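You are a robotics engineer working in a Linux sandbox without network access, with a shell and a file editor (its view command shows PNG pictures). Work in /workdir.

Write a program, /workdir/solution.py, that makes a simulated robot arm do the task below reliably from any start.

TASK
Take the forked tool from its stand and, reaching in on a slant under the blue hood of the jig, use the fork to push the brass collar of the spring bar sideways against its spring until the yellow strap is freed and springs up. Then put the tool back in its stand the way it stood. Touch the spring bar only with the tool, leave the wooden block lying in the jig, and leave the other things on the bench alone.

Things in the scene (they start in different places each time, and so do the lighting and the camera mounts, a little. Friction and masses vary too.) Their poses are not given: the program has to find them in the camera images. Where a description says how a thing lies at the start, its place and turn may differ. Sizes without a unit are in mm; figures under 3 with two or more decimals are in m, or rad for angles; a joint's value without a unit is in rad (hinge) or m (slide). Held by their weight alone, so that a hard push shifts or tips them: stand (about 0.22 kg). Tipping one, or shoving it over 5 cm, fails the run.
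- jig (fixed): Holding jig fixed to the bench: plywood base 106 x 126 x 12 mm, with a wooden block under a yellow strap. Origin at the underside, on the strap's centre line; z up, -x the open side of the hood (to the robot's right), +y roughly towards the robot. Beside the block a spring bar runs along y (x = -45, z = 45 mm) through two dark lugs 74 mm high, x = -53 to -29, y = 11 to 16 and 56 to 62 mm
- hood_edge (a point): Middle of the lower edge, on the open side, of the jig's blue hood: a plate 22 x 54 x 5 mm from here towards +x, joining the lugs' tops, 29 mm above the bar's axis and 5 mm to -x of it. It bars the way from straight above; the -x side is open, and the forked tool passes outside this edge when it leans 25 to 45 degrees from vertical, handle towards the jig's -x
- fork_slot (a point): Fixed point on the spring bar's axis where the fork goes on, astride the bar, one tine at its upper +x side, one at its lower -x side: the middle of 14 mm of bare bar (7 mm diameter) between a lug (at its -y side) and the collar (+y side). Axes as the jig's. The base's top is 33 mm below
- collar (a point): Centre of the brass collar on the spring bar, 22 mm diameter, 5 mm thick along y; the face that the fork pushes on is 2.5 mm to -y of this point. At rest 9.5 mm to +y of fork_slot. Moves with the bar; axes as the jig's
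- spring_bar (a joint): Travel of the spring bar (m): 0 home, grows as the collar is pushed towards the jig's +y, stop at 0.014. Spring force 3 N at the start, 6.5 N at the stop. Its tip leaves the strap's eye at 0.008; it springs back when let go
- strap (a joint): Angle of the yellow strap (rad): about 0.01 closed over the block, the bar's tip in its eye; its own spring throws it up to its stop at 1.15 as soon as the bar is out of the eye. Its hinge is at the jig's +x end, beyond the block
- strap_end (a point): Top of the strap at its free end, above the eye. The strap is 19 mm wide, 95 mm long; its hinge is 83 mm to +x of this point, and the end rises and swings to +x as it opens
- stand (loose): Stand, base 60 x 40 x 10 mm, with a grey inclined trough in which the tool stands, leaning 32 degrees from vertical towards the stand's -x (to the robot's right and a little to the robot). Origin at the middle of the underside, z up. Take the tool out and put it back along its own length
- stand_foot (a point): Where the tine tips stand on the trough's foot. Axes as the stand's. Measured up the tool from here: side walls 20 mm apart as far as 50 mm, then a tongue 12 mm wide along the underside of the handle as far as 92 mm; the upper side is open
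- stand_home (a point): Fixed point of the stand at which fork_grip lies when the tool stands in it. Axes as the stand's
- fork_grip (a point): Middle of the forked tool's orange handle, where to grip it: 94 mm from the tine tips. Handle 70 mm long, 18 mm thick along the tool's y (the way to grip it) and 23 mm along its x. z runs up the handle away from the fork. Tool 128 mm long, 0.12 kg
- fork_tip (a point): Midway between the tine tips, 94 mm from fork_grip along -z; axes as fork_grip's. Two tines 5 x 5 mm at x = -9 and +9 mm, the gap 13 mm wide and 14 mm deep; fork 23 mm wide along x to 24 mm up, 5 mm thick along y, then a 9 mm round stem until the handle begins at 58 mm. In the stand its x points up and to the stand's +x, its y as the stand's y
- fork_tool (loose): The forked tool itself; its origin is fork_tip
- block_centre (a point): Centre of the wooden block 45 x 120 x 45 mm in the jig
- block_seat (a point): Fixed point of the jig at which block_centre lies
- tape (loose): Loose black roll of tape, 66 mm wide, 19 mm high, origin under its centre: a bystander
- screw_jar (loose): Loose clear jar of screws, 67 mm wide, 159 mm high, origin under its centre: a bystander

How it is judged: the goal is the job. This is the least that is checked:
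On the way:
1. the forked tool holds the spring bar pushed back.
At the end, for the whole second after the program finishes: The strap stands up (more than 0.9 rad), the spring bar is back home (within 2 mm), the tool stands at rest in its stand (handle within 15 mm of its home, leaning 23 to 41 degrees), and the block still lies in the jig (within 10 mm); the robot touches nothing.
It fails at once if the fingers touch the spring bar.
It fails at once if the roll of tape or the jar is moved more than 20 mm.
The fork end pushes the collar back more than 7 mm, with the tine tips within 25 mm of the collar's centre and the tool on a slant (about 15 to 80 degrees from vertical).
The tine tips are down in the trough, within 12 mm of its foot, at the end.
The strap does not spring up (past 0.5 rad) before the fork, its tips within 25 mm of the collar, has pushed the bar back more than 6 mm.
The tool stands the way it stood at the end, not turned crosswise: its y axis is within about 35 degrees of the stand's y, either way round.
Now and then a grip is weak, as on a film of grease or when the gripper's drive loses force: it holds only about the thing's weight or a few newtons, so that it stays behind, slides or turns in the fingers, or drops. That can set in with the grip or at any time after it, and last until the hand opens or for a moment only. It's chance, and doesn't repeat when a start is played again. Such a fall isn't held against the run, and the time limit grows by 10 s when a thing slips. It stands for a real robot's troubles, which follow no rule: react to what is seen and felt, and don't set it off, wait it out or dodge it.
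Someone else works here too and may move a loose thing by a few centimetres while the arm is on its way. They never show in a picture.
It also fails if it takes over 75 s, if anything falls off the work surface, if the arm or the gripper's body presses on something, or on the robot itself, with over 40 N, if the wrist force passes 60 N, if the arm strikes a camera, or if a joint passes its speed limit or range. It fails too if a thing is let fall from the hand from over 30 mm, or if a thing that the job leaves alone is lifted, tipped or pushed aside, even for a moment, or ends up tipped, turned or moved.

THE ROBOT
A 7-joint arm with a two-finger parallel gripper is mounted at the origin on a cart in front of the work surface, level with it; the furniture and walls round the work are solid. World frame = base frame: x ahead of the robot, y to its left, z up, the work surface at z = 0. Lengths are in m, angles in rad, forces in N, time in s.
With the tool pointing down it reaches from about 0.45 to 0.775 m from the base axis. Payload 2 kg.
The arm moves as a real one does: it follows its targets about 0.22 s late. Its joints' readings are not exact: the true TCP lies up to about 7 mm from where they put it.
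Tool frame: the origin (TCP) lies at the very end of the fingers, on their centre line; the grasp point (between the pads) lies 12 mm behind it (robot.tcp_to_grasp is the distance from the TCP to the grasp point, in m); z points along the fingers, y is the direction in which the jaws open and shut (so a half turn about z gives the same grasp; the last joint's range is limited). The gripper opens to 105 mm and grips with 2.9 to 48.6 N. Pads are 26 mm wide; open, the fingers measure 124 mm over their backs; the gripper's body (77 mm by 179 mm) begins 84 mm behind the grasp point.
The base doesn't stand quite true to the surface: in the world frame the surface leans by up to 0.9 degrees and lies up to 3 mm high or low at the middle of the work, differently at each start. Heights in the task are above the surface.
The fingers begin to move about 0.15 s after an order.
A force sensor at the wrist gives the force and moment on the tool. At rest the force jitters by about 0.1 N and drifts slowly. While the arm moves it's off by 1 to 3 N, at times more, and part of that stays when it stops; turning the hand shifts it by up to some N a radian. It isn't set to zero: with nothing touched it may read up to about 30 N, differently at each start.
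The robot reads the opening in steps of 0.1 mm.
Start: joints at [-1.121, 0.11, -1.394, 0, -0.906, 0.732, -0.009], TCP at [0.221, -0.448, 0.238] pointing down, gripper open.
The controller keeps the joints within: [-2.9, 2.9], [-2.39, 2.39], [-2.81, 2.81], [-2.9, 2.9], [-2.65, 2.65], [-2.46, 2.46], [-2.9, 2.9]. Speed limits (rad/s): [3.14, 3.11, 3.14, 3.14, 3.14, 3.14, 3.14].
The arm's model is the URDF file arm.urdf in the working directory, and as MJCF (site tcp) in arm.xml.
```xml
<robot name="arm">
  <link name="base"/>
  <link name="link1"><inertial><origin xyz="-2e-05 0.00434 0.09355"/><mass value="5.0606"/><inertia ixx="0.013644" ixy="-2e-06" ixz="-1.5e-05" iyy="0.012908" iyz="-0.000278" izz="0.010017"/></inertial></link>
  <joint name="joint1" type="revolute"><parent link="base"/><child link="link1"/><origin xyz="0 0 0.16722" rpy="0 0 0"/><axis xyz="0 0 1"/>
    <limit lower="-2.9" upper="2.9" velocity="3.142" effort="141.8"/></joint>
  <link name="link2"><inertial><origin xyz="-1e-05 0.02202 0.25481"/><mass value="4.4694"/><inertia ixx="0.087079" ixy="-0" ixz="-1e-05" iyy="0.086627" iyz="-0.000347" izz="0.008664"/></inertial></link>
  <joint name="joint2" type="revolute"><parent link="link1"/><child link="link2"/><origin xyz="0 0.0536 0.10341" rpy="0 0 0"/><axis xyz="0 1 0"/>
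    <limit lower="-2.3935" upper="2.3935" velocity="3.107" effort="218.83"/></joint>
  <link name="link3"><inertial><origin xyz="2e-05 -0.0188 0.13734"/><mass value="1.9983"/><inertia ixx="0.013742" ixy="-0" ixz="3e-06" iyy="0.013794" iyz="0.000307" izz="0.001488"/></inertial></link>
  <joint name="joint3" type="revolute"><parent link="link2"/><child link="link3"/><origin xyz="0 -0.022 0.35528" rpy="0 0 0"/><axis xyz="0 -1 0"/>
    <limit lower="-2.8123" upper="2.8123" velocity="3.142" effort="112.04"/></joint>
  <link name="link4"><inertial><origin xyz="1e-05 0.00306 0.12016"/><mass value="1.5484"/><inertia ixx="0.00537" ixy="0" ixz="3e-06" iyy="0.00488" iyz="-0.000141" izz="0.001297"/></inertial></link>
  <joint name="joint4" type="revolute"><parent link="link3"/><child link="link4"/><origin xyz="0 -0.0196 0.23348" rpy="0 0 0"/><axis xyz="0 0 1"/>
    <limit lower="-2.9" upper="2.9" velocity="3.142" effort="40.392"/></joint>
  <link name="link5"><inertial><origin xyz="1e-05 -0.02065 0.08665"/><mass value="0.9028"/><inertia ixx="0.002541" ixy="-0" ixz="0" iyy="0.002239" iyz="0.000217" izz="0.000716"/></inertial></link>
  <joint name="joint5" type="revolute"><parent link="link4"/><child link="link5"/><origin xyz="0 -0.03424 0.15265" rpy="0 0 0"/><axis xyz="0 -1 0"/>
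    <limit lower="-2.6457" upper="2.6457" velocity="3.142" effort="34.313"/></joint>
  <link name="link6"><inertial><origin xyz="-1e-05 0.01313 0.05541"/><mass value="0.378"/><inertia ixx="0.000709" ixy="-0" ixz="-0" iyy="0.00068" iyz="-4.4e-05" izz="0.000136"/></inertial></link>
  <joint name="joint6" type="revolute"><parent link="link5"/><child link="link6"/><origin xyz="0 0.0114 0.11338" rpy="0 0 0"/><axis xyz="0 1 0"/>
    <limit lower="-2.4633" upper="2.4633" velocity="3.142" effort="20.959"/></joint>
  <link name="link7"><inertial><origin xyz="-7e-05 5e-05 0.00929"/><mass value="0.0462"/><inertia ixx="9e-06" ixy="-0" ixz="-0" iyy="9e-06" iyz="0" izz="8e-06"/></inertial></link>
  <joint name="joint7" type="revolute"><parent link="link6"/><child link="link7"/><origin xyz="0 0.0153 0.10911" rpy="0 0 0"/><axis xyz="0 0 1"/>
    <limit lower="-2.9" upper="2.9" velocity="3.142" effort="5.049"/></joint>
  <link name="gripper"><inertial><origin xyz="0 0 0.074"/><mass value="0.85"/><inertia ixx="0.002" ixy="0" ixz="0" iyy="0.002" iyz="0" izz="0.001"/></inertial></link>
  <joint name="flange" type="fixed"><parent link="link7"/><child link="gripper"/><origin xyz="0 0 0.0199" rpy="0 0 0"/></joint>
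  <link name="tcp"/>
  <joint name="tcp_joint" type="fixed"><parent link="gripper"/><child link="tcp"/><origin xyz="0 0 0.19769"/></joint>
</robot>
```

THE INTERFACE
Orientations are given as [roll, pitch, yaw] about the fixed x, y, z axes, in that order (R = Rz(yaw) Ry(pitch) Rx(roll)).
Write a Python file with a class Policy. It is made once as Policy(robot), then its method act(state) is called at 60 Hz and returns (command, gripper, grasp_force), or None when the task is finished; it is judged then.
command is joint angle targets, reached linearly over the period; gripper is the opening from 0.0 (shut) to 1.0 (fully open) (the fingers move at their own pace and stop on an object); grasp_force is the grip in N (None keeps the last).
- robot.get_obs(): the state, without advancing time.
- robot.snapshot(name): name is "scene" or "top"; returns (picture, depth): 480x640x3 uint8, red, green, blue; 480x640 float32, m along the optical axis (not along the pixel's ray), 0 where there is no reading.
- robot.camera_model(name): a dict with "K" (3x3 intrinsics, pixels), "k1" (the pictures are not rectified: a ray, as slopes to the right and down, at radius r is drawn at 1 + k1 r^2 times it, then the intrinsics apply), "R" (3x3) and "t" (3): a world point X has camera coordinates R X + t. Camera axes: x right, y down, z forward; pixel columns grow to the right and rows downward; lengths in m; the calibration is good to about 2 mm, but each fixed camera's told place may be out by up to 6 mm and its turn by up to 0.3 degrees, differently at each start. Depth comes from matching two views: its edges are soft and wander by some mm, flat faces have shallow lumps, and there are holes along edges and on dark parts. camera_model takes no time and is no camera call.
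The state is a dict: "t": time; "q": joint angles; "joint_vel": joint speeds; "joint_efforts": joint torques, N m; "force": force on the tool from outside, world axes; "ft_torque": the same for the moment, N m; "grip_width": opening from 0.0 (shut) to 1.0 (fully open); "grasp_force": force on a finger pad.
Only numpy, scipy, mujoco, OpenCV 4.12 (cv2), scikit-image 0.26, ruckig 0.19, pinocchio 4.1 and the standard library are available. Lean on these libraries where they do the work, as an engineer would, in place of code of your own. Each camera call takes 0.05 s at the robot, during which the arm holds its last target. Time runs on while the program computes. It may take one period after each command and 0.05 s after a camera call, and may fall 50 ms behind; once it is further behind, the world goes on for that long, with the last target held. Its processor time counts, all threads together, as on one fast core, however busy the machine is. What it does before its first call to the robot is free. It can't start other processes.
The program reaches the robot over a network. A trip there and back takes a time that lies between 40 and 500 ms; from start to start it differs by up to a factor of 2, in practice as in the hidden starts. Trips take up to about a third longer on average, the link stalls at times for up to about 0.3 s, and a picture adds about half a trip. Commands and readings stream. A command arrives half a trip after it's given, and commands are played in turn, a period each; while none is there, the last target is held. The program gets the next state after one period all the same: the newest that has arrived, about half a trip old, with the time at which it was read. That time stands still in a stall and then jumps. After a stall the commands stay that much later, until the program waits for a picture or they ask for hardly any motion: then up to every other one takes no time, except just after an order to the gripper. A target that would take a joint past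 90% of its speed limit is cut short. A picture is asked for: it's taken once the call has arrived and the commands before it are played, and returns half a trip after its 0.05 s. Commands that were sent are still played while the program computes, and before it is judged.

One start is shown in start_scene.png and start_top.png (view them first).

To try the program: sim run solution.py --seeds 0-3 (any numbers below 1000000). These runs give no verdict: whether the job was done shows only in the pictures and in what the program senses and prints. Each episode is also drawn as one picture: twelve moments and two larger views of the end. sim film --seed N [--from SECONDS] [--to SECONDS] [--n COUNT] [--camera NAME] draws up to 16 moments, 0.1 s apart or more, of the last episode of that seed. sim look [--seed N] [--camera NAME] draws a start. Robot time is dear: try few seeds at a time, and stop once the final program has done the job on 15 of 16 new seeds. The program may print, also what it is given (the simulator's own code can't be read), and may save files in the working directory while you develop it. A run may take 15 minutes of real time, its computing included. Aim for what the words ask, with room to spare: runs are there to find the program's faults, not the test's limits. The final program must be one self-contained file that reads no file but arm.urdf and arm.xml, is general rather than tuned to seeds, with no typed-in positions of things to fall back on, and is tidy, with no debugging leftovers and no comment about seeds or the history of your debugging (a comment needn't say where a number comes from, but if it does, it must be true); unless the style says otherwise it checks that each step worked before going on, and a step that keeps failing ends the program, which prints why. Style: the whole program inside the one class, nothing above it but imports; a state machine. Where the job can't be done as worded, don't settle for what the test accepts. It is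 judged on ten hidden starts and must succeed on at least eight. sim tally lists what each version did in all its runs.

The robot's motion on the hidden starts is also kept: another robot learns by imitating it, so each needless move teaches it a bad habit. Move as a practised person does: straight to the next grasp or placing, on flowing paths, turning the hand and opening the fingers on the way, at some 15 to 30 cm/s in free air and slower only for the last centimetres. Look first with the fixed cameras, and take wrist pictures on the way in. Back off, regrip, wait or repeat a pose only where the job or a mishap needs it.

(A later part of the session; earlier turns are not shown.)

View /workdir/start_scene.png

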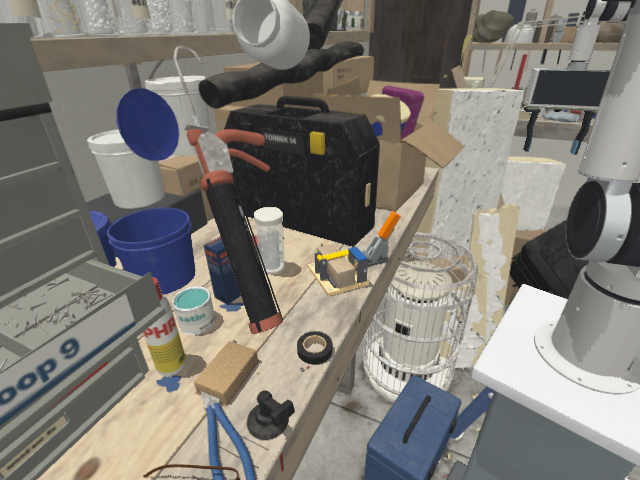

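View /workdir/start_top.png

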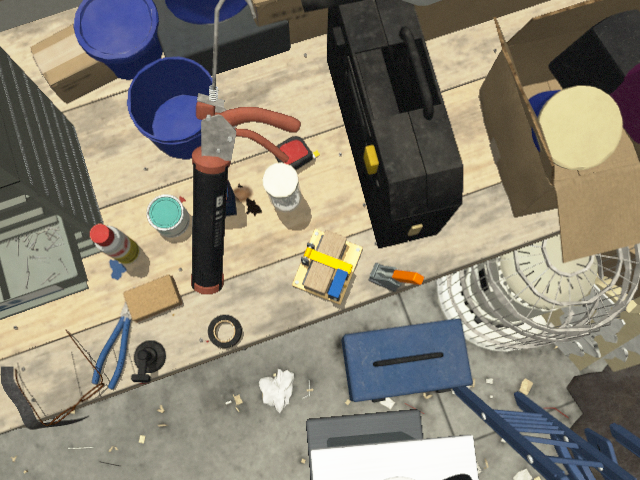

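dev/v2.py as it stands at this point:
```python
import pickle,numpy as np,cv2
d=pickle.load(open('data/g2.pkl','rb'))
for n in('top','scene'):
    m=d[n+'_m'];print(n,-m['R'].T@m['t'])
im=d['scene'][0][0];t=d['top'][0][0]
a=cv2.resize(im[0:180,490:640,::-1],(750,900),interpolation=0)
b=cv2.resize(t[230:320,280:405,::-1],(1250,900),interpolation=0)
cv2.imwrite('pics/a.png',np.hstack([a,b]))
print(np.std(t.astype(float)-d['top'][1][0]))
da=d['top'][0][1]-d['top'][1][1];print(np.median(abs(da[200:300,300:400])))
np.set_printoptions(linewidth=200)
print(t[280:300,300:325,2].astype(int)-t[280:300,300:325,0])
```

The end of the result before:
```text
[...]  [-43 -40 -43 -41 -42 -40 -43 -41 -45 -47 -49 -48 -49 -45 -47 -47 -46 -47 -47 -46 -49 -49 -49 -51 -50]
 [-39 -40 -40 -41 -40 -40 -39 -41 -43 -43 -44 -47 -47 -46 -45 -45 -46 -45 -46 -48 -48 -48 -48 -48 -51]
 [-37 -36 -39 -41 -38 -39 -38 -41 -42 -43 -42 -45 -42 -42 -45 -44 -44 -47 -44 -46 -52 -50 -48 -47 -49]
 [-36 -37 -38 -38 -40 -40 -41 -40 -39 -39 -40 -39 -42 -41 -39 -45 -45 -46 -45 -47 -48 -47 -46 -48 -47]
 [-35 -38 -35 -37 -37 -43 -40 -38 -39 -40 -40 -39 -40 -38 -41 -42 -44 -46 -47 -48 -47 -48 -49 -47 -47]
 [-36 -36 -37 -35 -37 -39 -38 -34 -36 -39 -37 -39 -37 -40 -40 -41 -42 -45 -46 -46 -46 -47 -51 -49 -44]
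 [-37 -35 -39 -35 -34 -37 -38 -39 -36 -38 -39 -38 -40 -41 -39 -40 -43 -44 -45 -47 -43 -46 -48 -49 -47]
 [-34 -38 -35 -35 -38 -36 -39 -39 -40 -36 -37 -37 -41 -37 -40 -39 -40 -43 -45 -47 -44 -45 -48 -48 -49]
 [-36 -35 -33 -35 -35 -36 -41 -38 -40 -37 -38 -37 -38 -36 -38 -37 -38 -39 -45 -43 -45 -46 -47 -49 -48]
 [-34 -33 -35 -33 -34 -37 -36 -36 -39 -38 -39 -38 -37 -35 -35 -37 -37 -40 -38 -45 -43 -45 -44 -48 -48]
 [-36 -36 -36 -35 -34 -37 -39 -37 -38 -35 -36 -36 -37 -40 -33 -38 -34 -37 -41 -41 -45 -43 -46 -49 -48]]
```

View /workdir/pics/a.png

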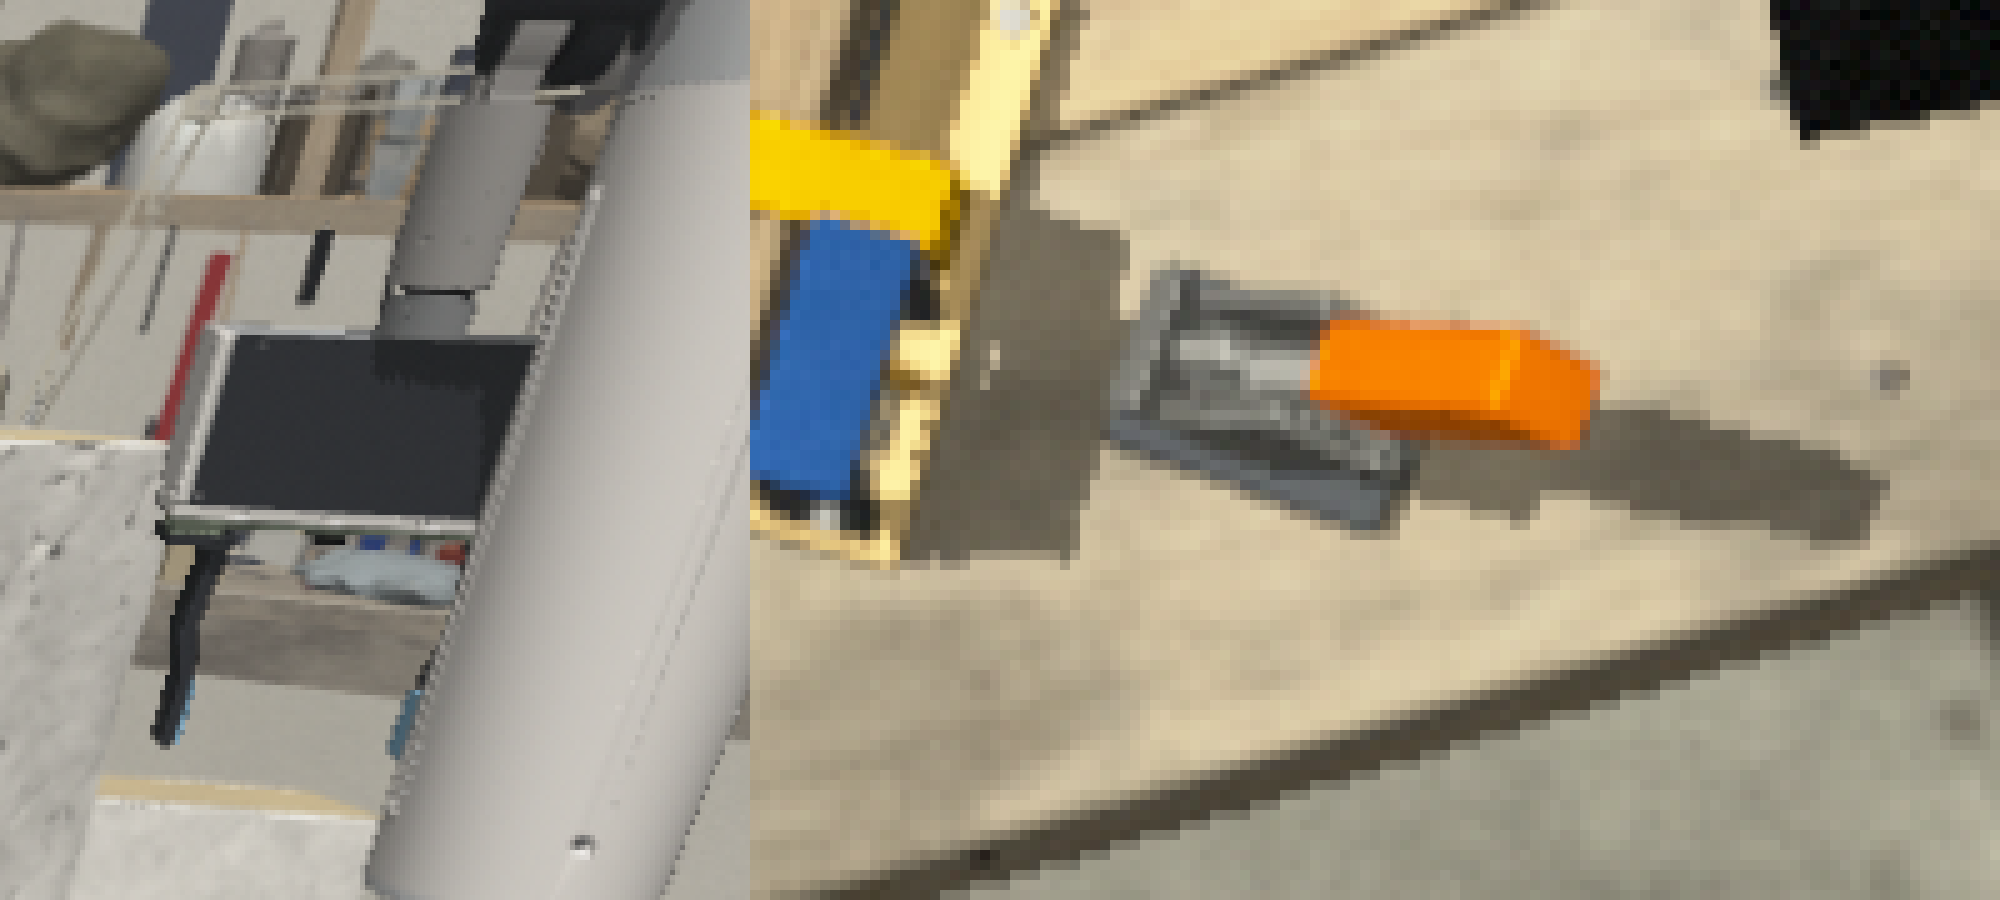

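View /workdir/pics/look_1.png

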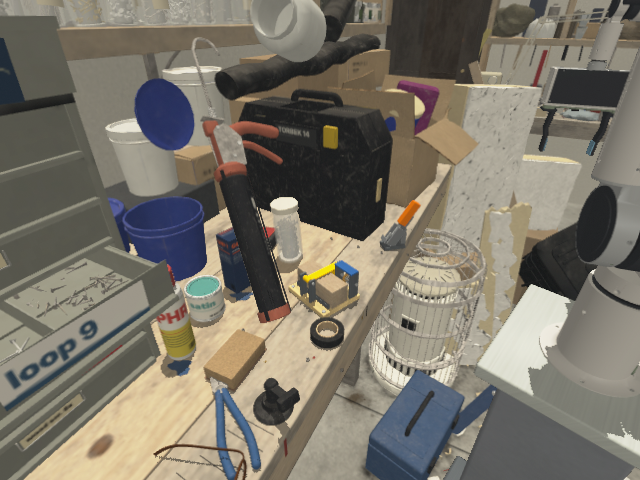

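```bash
cd /workdir; cat > dev/hm.py <<'E'
import pickle,numpy as np,cv2
d=pickle.load(open('data/g0.pkl','rb'))
H=np.full((500,700),-.1)
for n in('top','scene'):
    m=d[n+'_m'];b=d[n][0][1];vv,uu=np.mgrid[:480,:640]
    s=np.stack([(uu-m['K'][0,2])/m['K'][0,0],(vv-m['K'][1,2])/m['K'][0,0]],-1);s=s/(1+m['k1']*(s*s).sum(-1,keepdims=True))
    r=np.dstack([s,np.ones(uu.shape)]);X=((r*b[...,None]-m['t'])@m['R'])[b>0]
    i=((.9-X[:,0])/.002).astype(int);j=((.6-X[:,1])/.002).astype(int);k=(i>=0)&(i<500)&(j>=0)&(j<700)
    np.maximum.at(H,(i[k],j[k]),X[k,2])
H=cv2.dilate(H,np.ones((2,2)))
z=cv2.applyColorMap(np.clip((H+.1)/.6*255,0,255).astype(np.uint8),cv2.COLORMAP_TURBO);z=cv2.resize(z,None,fx=2,fy=2,interpolation=0)
for x in np.arange(0,.9,.1): cv2.line(z,(0,int((.9-x)*1000)),(1400,int((.9-x)*1000)),(255,255,255));cv2.putText(z,f'{x:.1f}',(0,int((.9-x)*1000)),0,.6,(255,255,255))
for y in np.arange(-.7,.6,.1): cv2.line(z,(int((.6-y)*1000),0),(int((.6-y)*1000),1000),(255,255,255));cv2.putText(z,f'{y:.1f}',(int((.6-y)*1000),990),0,.6,(255,255,255))
cv2.imwrite('pics/a.png',z)
for s in range(4):
  d=pickle.load(open(f'data/g{s}.pkl','rb'))
  for n in('top','scene'):
    im=d[n][0][0];h=cv2.cvtColor(im,cv2.COLOR_RGB2HSV)
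    for nm,lo,hi in(('or',(8,190,90),(19,255,255)),('ye',(21,190,120),(33,255,255)),('bl',(101,120,100),(112,255,255))):
        k,l,st,c=cv2.connectedComponentsWithStats(cv2.inRange(h,lo,hi))
        print(s,n,nm,[(st[i,4],c[i].astype(int).tolist(),np.median(h[l==i],0).astype(int).tolist()) for i in range(1,k) if st[i,4]>40].__repr__().replace('np.int32',''))
E
python3 dev/hm.py
```

View /workdir/pics/a.png

```text
0 top or [((319), [436, 266], [14, 255, 194])]
0 top ye [((180), [379, 145], [23, 210, 201]), ((458), [273, 259], [28, 255, 252])]
0 top bl [((300), [289, 279], [106, 178, 178]), ((310), [117, 327], [105, 131, 129]), ((199), [103, 320], [105, 131, 128]), ((45), [91, 347], [105, 128, 130])]
0 scene or [((243), [408, 212], [14, 230, 179])]
0 scene ye [((213), [320, 272], [28, 245, 247])]
0 scene bl [((152), [345, 267], [107, 164, 182]), ((104), [233, 408], [106, 122, 140]), ((51), [220, 411], [106, 121, 137]), ((122), [244, 426], [106, 123, 138]), ((73), [220, 433], [106, 121, 134]), ((81), [254, 452], [106, 122, 139])]
1 top or [((305), [438, 270], [14, 255, 210])]
1 top ye [((168), [386, 153], [24, 200, 191]), ((440), [309, 269], [26, 255, 252])]
1 top bl [((67), [132, 249], [107, 122, 130]), ((302), [322, 290], [107, 187, 204]), ((533), [124, 326], [107, 138, 136]), ((50), [102, 351], [107, 136, 138])]
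1 scene or [((243), [397, 216], [13, 222, 158])]
1 scene ye [((179), [329, 265], [25, 244, 241])]
1 scene bl [((142), [354, 263], [108, 172, 184]), ((891), [219, 428], [107, 128, 139]), ((171), [209, 466], [107, 127, 139])]
2 top or [((271), [349, 267], [15, 255, 240])]
2 top ye [((206), [381, 151], [24, 205, 197]), ((425), [276, 244], [25, 255, 248])]
2 top bl [((290), [287, 265], [107, 182, 169]), ((260), [127, 330], [106, 135, 137]), ((152), [114, 324], [106, 135, 139])]
2 scene or [((326), [349, 238], [14, 234, 201])]
2 scene ye [((141), [311, 136], [23, 193, 165]), ((182), [284, 269], [23, 244, 231])]
2 scene bl [((144), [310, 267], [108, 170, 152]), ((489), [218, 433], [107, 129, 139]), ((228), [194, 431], [107, 127, 136]), ((148), [199, 468], [108, 127, 143])]
3 top or [((285), [363, 259], [15, 255, 236])]
3 top ye [((226), [393, 160], [24, 201, 192]), ((440), [290, 232], [28, 255, 254])]
3 top bl [((294), [301, 253], [107, 183, 190]), ((530), [123, 332], [106, 136, 137]), ((48), [101, 357], [106, 133, 142])]
3 scene or [((271), [338, 227], [12, 198, 180])]
3 scene ye [((152), [276, 259], [26, 225, 245])]
3 scene bl [((124), [300, 255], [109, 145, 179])]
```

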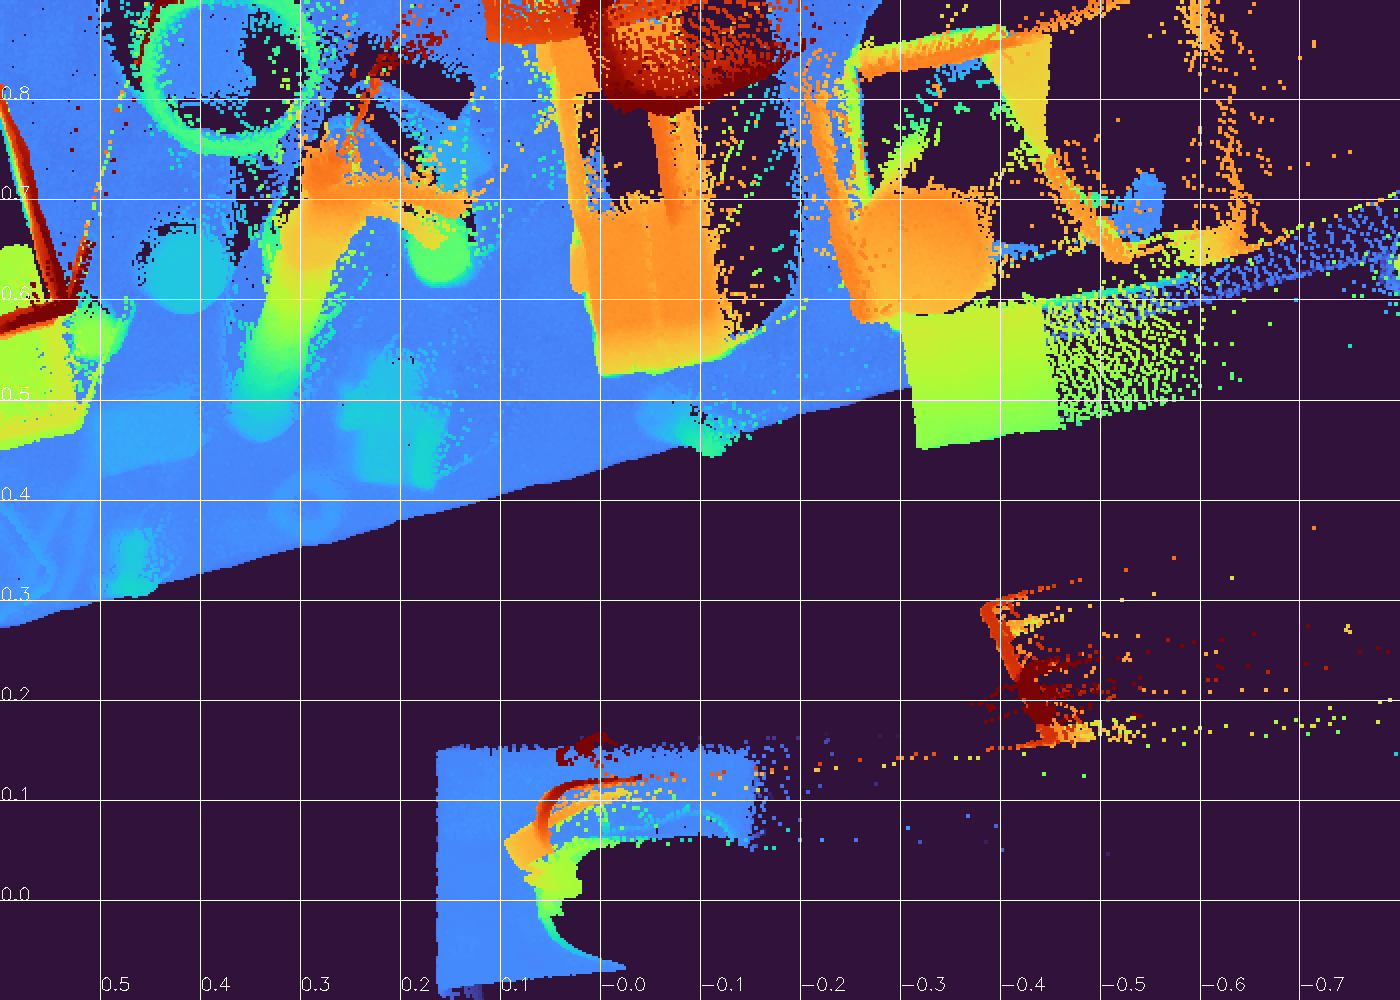

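```bash
cd /workdir; cat > dev/per.py <<'E'
import pickle,numpy as np,cv2,time
from scipy.spatial.transform import Rotation as Rot
from scipy.ndimage import map_coordinates
COL={'orange':((7,170,70),(19,255,255)),'yellow':((20,190,110),(33,255,255)),'blue':((101,130,70),(113,255,255))}
def pose(p,rv=(0,0,0)):
    T=np.eye(4);T[:3,:3]=Rot.from_rotvec(rv).as_matrix();T[:3,3]=p;return T
def app(T,X): return X@T[:3,:3].T+T[:3,3]
def proj(c,X):
    P=X@c['R'].T+c['t'];s=P[...,:2]/P[...,2:];s=s*(1+c['k1']*(s*s).sum(-1,keepdims=True));return s*c['K'][0,0]+c['K'][:2,2]
def cloud(c,dp,v,u):
    s=(np.stack([u,v],-1)-c['K'][:2,2])/c['K'][0,0];s0=s
    for _ in range(2): s=s0/(1+c['k1']*(s*s).sum(-1,keepdims=True))
    z=dp[v,u];P=np.c_[s,np.ones(len(s))]*z[:,None];return ((P-c['t'])@c['R'])[z>0]
def blobs(V,col):
    k,l,st,_=cv2.connectedComponentsWithStats(cv2.inRange(V['hsv'],*COL[col]));o=[]
    for i in range(1,k):
        if st[i,4]>40:
            X=cloud(V,V['dp'],*np.nonzero(l==i))
            if len(X)>20:o.append(X)
    return o
def view(d,n,k=0):
    V=dict(d[n+'_m']);V['im'],V['dp']=d[n][k];V['hsv']=cv2.cvtColor(V['im'],cv2.COLOR_RGB2HSV);V['eye']=-V['R'].T@V['t'];return V
def outline(box,eye,step=.0015):
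    lo,hi=np.array(box[0])*1e-3,np.array(box[1])*1e-3;P=[];D=[];O=[]
    for a in range(3):
        b,c=(a+1)%3,(a+2)%3
        for sb in(0,1):
            for sc in(0,1):
                fb=eye[b]>hi[b] if sb else eye[b]<lo[b];fc=eye[c]>hi[c] if sc else eye[c]<lo[c]
                if fb!=fc:
                    s=np.arange(lo[a]+.003,hi[a]-.003+1e-9,step);p=np.zeros((len(s),3));p[:,a]=s;p[:,b]=(lo,hi)[sb][b];p[:,c]=(lo,hi)[sc][c]
                    o=np.zeros(3);o[b]=2*sb-1;o[c]=2*sc-1
                    P.append(p);D.append(np.tile(np.eye(3)[a],(len(s),1)));O.append(np.tile(o,(len(s),1)))
    return np.vstack(P),np.vstack(D),np.vstack(O)
def hidden(P,eye,box):
    lo,hi=np.array(box[0])*1e-3,np.array(box[1])*1e-3;d=eye-P;a=(lo-P)/d;b=(hi-P)/d
    t0=np.minimum(a,b).max(1);t1=np.maximum(a,b).min(1);return (t1>np.maximum(t0,0)+1e-4)
def measure(V,T,box,col,reach,occ=()):
    eye=app(np.linalg.inv(T),V['eye']);P,D,O=outline(box,eye)
    ok=np.ones(len(P),bool)
    for b in occ: ok&=~hidden(P,eye,b)
    P,D,O=P[ok],D[ok],O[ok]
    u=proj(V,app(T,P));t=proj(V,app(T,P+D*1e-3))-u;n=t[:,::-1]*[1,-1];n/=np.linalg.norm(n,axis=1,keepdims=True)
    n*=np.sign(((proj(V,app(T,P+O*1e-3))-u)*n).sum(1))[:,None]
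    def samp(u,s):
        g=(u[:,None]+s[None,:,None]*n[:,None]).astype(np.float32);return cv2.remap(V['im'],g,None,cv2.INTER_LINEAR)
    s=np.arange(-reach-1,reach+1.01,.5);m=cv2.inRange(cv2.cvtColor(samp(u,s),cv2.COLOR_RGB2HSV),*COL[col])>0
    e=m[:,:-3]&m[:,1:-2]&~m[:,2:-1]&~m[:,3:];sm=s[1:-2]+.25
    c=np.where(e,abs(sm),99);i=c.argmin(1);ok=c.min(1)<99;u=u+n*sm[i][:,None]
    s=np.arange(-2,2.01,.25);p=samp(u,s).astype(float)
    p=p-.8*p.mean(2,keepdims=True)
    a=p[:,:2].mean(1);b=p[:,-2:].mean(1);al=np.clip(((p-b[:,None])*(a-b)[:,None]).sum(2)/(((a-b)**2).sum(1)[:,None]+1e-6),0,1)
    u=u+n*(al.sum(1)*.25-2.125)[:,None]
    return P[ok],u[ok],n[ok]
def fit(Vs,T,parts,sig,gap=0.,sg=.01,occ=(),reaches=(7,4,2,2)):
    c=T[:3,3];e=np.cross(Vs[0]['eye']-c,Vs[1]['eye']-c);e/=np.linalg.norm(e);x=np.zeros(7);sig=np.r_[sig,sg]
    for reach in reaches:
        Tk=T@pose(x[:3],x[3:6]);M=[]
        for V,k in zip(Vs,(.5,-.5)):
            Tv=pose(k*(gap+x[6])*e)@Tk
            M.append([np.vstack(z) for z in zip(*[measure(V,Tv,b,col,reach,[o for o in occ if o is not b]) for b,col in parts])])
        def res(x):
            Tk=T@pose(x[:3],x[3:6])
            return np.concatenate([((proj(V,app(Tk,P)+k*(gap+x[6])*e)-u)*n).sum(1) for V,k,(P,u,n) in zip(Vs,(.5,-.5),M)])
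        r=res(x);J=np.stack([(res(x+1e-5*d)-r)/1e-5 for d in np.eye(7)],1);dx=np.zeros(7)
        for _ in range(5):
            w=1/(1+((r+J@dx)/(.2*reach))**2);H=J.T@(w[:,None]*J)+np.diag(sig**-2.);dx=-np.linalg.solve(H,J.T@(w*r)+x/sig**2)
        x=x+dx
    r=res(x)
    return T@pose(x[:3],x[3:6]),gap+x[6],r,M,np.sqrt(np.diag(np.linalg.inv(H))),e
HOOD=((-50,9.5,74),(-28,63.5,79));STRAP=((-50,-9.5,63),(30,9.5,66));HANDLE=((-11.5,-9,-36),(11.5,9,34))
def draw(V,T,boxes,M,sc=10,hw=45):
    c=proj(V,T[:3,3]).astype(int) if M is None else M[1].mean(0).astype(int);o=c-hw
    im=cv2.resize(V['im'][o[1]:o[1]+2*hw,o[0]:o[0]+2*hw,::-1],None,fx=sc,fy=sc,interpolation=0)
    for b in boxes:
        C=np.array([[b[i][0],b[j][1],b[k][2]] for i in(0,1) for j in(0,1) for k in(0,1)])*1e-3;u=((proj(V,app(T,C))-o+.5)*sc).astype(int)
        for i in range(8):
            for j in(1,2,4):
                if not i&j: cv2.line(im,tuple(u[i].tolist()),tuple(u[i|j].tolist()),(0,255,0))
    if M is not None:
        for p in M[1]: cv2.circle(im,tuple(((p-o+.5)*sc).astype(int).tolist()),2,(0,0,255),-1)
    return im
def rough(V):
    best=None
    for Y in blobs(V,'yellow'):
        for B in blobs(V,'blue'):
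            y,b=np.median(Y,0),np.median(B,0);dd=abs(np.linalg.norm(y-b)-.05)
            if best is None or dd<best[0]:best=dd,Y,y,b
    _,Y,y,b=best;ax=np.linalg.eigh(np.cov(Y[:,:2].T))[1][:,1];ax*=np.sign(ax@(y-b)[:2])
    J=pose([0,0,0],[0,0,np.arctan2(ax[1],ax[0])]);J[:3,3]=b-J[:3,:3]@[-.039,.0365,.077]
    X=max(blobs(V,'orange'),key=len);c=X.mean(0);ax=np.linalg.eigh(np.cov(X[:,:2].T))[1][:,1];ax*=-np.sign(ax@((X-c).T@(X-c)[:,2])[:2])
    H=pose([0,0,0],[0,0,np.arctan2(ax[1],ax[0])])@pose([0,0,0],[0,-np.radians(32),0]);H[:3,3]=c-[0,0,.01]
    return J,H
if __name__=='__main__':
  np.set_printoptions(precision=2,suppress=True,linewidth=170);rows=[]
  for s in range(4):
    d=pickle.load(open(f'data/g{s}.pkl','rb'));Vs=[view(d,'top'),view(d,'scene')];J,H=rough(Vs[0]);t=time.time()
    J,g,r,M,sd,e=fit(Vs,J,[(HOOD,'blue'),(STRAP,'yellow')],[.02]*3+[.01,.01,.2],occ=[HOOD])
    print(s,'jig',J[:3,3]*1e3,Rot.from_matrix(J[:3,:3]).as_euler('xyz',True),g*1e3,np.median(abs(r)),len(r),sd*1e3,time.time()-t)
    a=[draw(V,pose(k*g*e)@J,[HOOD,STRAP],m,8,35) for V,k,m in zip(Vs,(.5,-.5),M)]
    H,g,r,M,sd,e=fit(Vs,H,[(HANDLE,'orange')],[.02]*3+[.2]*3)
    print('  tool',H[:3,3]*1e3,Rot.from_matrix(H[:3,:3]).as_euler('xyz',True),g*1e3,np.median(abs(r)),len(r),sd*1e3)
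    rows.append(np.hstack(a+[draw(V,pose(k*g*e)@H,[HANDLE],m,10,28) for V,k,m in zip(Vs,(.5,-.5),M)]))
  cv2.imwrite('pics/a.png',np.vstack(rows[:3]))
E
python3 dev/per.py
```

View /workdir/pics/a.png

```text
0 jig [482.08 213.51   1.82] [ 0.53  0.03 82.21] 0.7498283287054054 0.23533312460274863 356 [0.8  0.57 0.51 8.94 8.92 7.84 0.57] 0.03131103515625
  tool [460.13 -98.68  97.65] [ -5.66 -27.08  67.2 ] 3.3322059755662123 0.3019125419305204 256 [ 0.65  0.34  0.56  9.8  18.86 22.66  0.6 ]
1 jig [477.94 148.45  -7.95] [ 0.44  0.06 75.5 ] 4.261352221818068 0.2292754793199291 358 [0.79 0.58 0.49 8.77 8.81 7.93 0.61] 0.02470231056213379
  tool [ 466.06 -103.94   92.07] [ -7.18 -28.59  66.96] 3.9930686682842436 0.22602611429191313 256 [ 0.55  0.39  0.49 10.89 18.48 22.51  0.58]
2 jig [531.58 214.14 -12.21] [ 0.4   0.03 72.9 ] -5.7624177507696634 0.204638293023511 354 [0.8  0.59 0.45 8.85 8.89 8.01 0.53] 0.024677276611328125
  tool [473.4   64.9   85.89] [ -6.49 -29.58  79.73] -5.095602640040829 0.2519639189351841 256 [ 0.52  0.36  0.49 10.23 17.   20.83  0.51]
3 jig [566.72 195.6   -0.41] [ 0.5  -0.03 73.57] -9.153056090590676 0.22035602534441484 352 [0.8  0.6  0.47 8.98 8.92 8.13 0.6 ] 0.0245206356048584
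  tool [505.28  49.96  97.89] [ -6.35 -28.51  69.51] -8.679802520141584 0.19869693596274068 256 [ 0.49  0.36  0.53 10.06 15.67 21.71  0.54]
```

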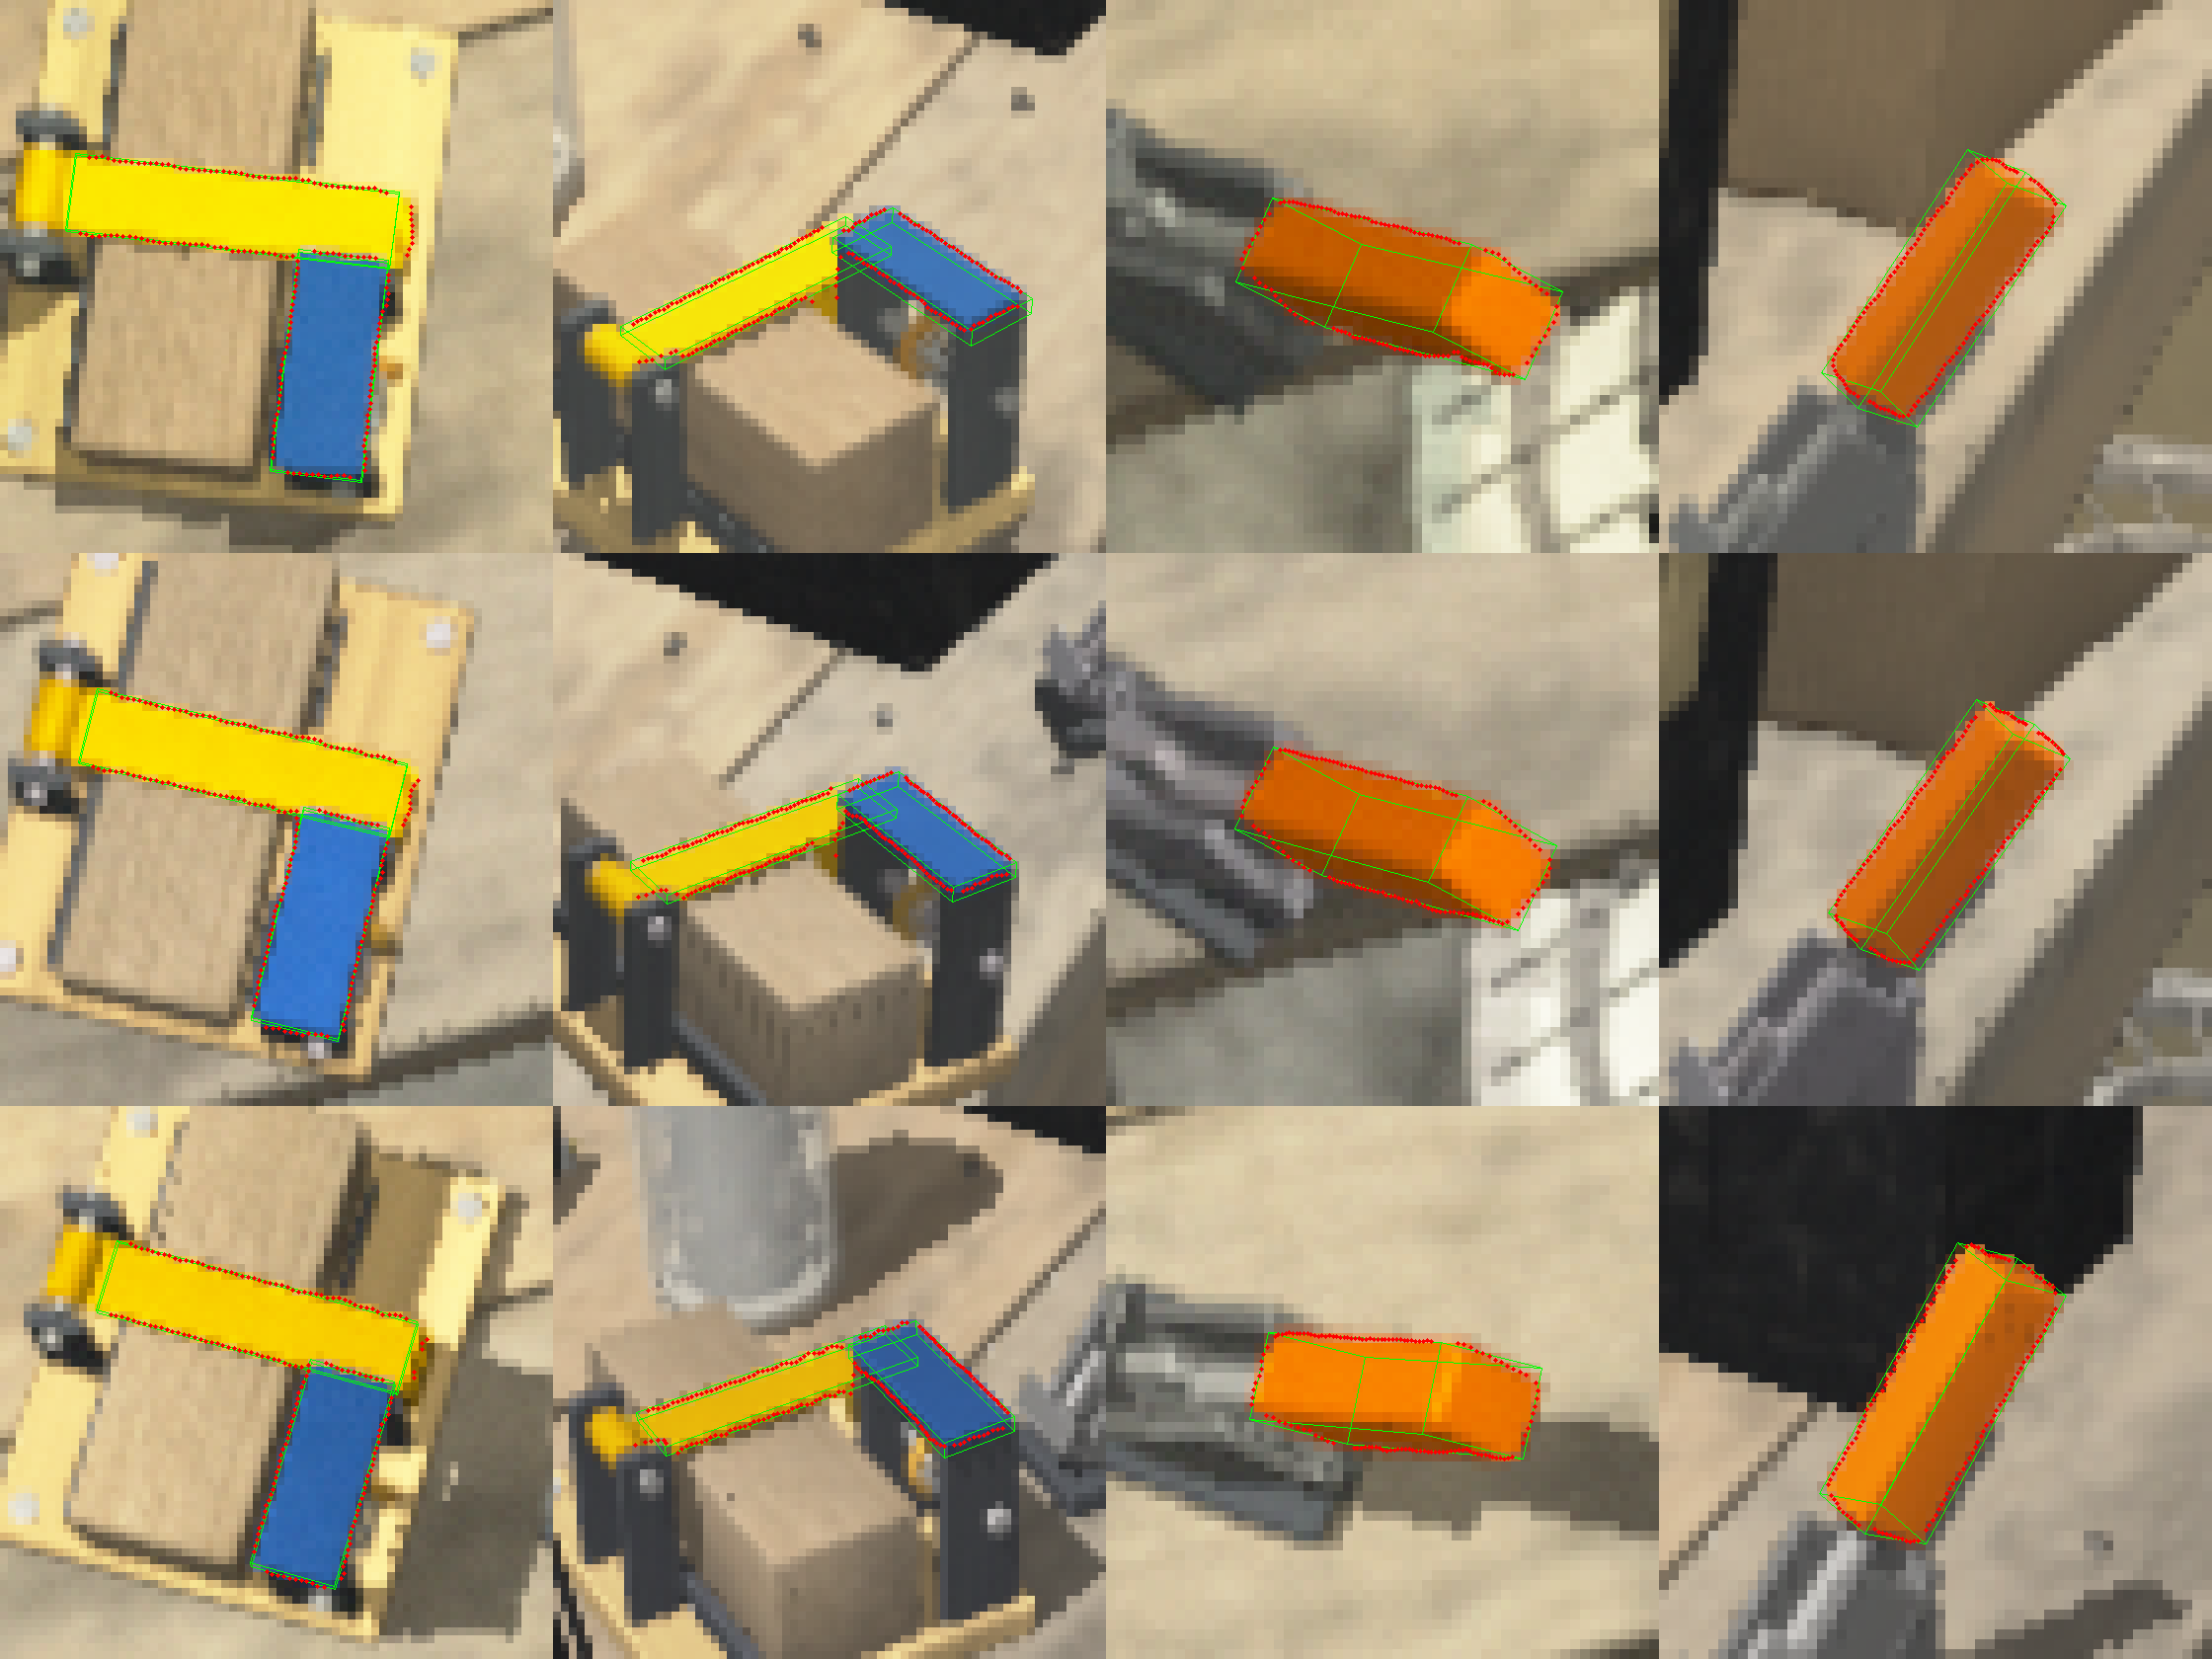

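```bash
cd /workdir; cat > dev/v3.py <<'E'
import sys;sys.path.insert(0,'dev')
from per import *
rows=[]
for s in (0,1,3):
    d=pickle.load(open(f'data/g{s}.pkl','rb'));Vs=[view(d,'top'),view(d,'scene')];J,H=rough(Vs[0]);r=[]
    for V,X,hw in((Vs[0],app(J,np.array([-.04,.03,.07])),24),(Vs[1],app(J,np.array([-.04,.03,.06])),24),(Vs[1],H[:3,3],24)):
        c=proj(V,X).astype(int);r.append(cv2.resize(V['im'][c[1]-hw:c[1]+hw,c[0]-hw:c[0]+hw,::-1],(624,624),interpolation=0))
    rows.append(np.hstack(r))
cv2.imwrite('pics/a.png',np.vstack(rows))
E
python3 dev/v3.py
```

View /workdir/pics/a.png

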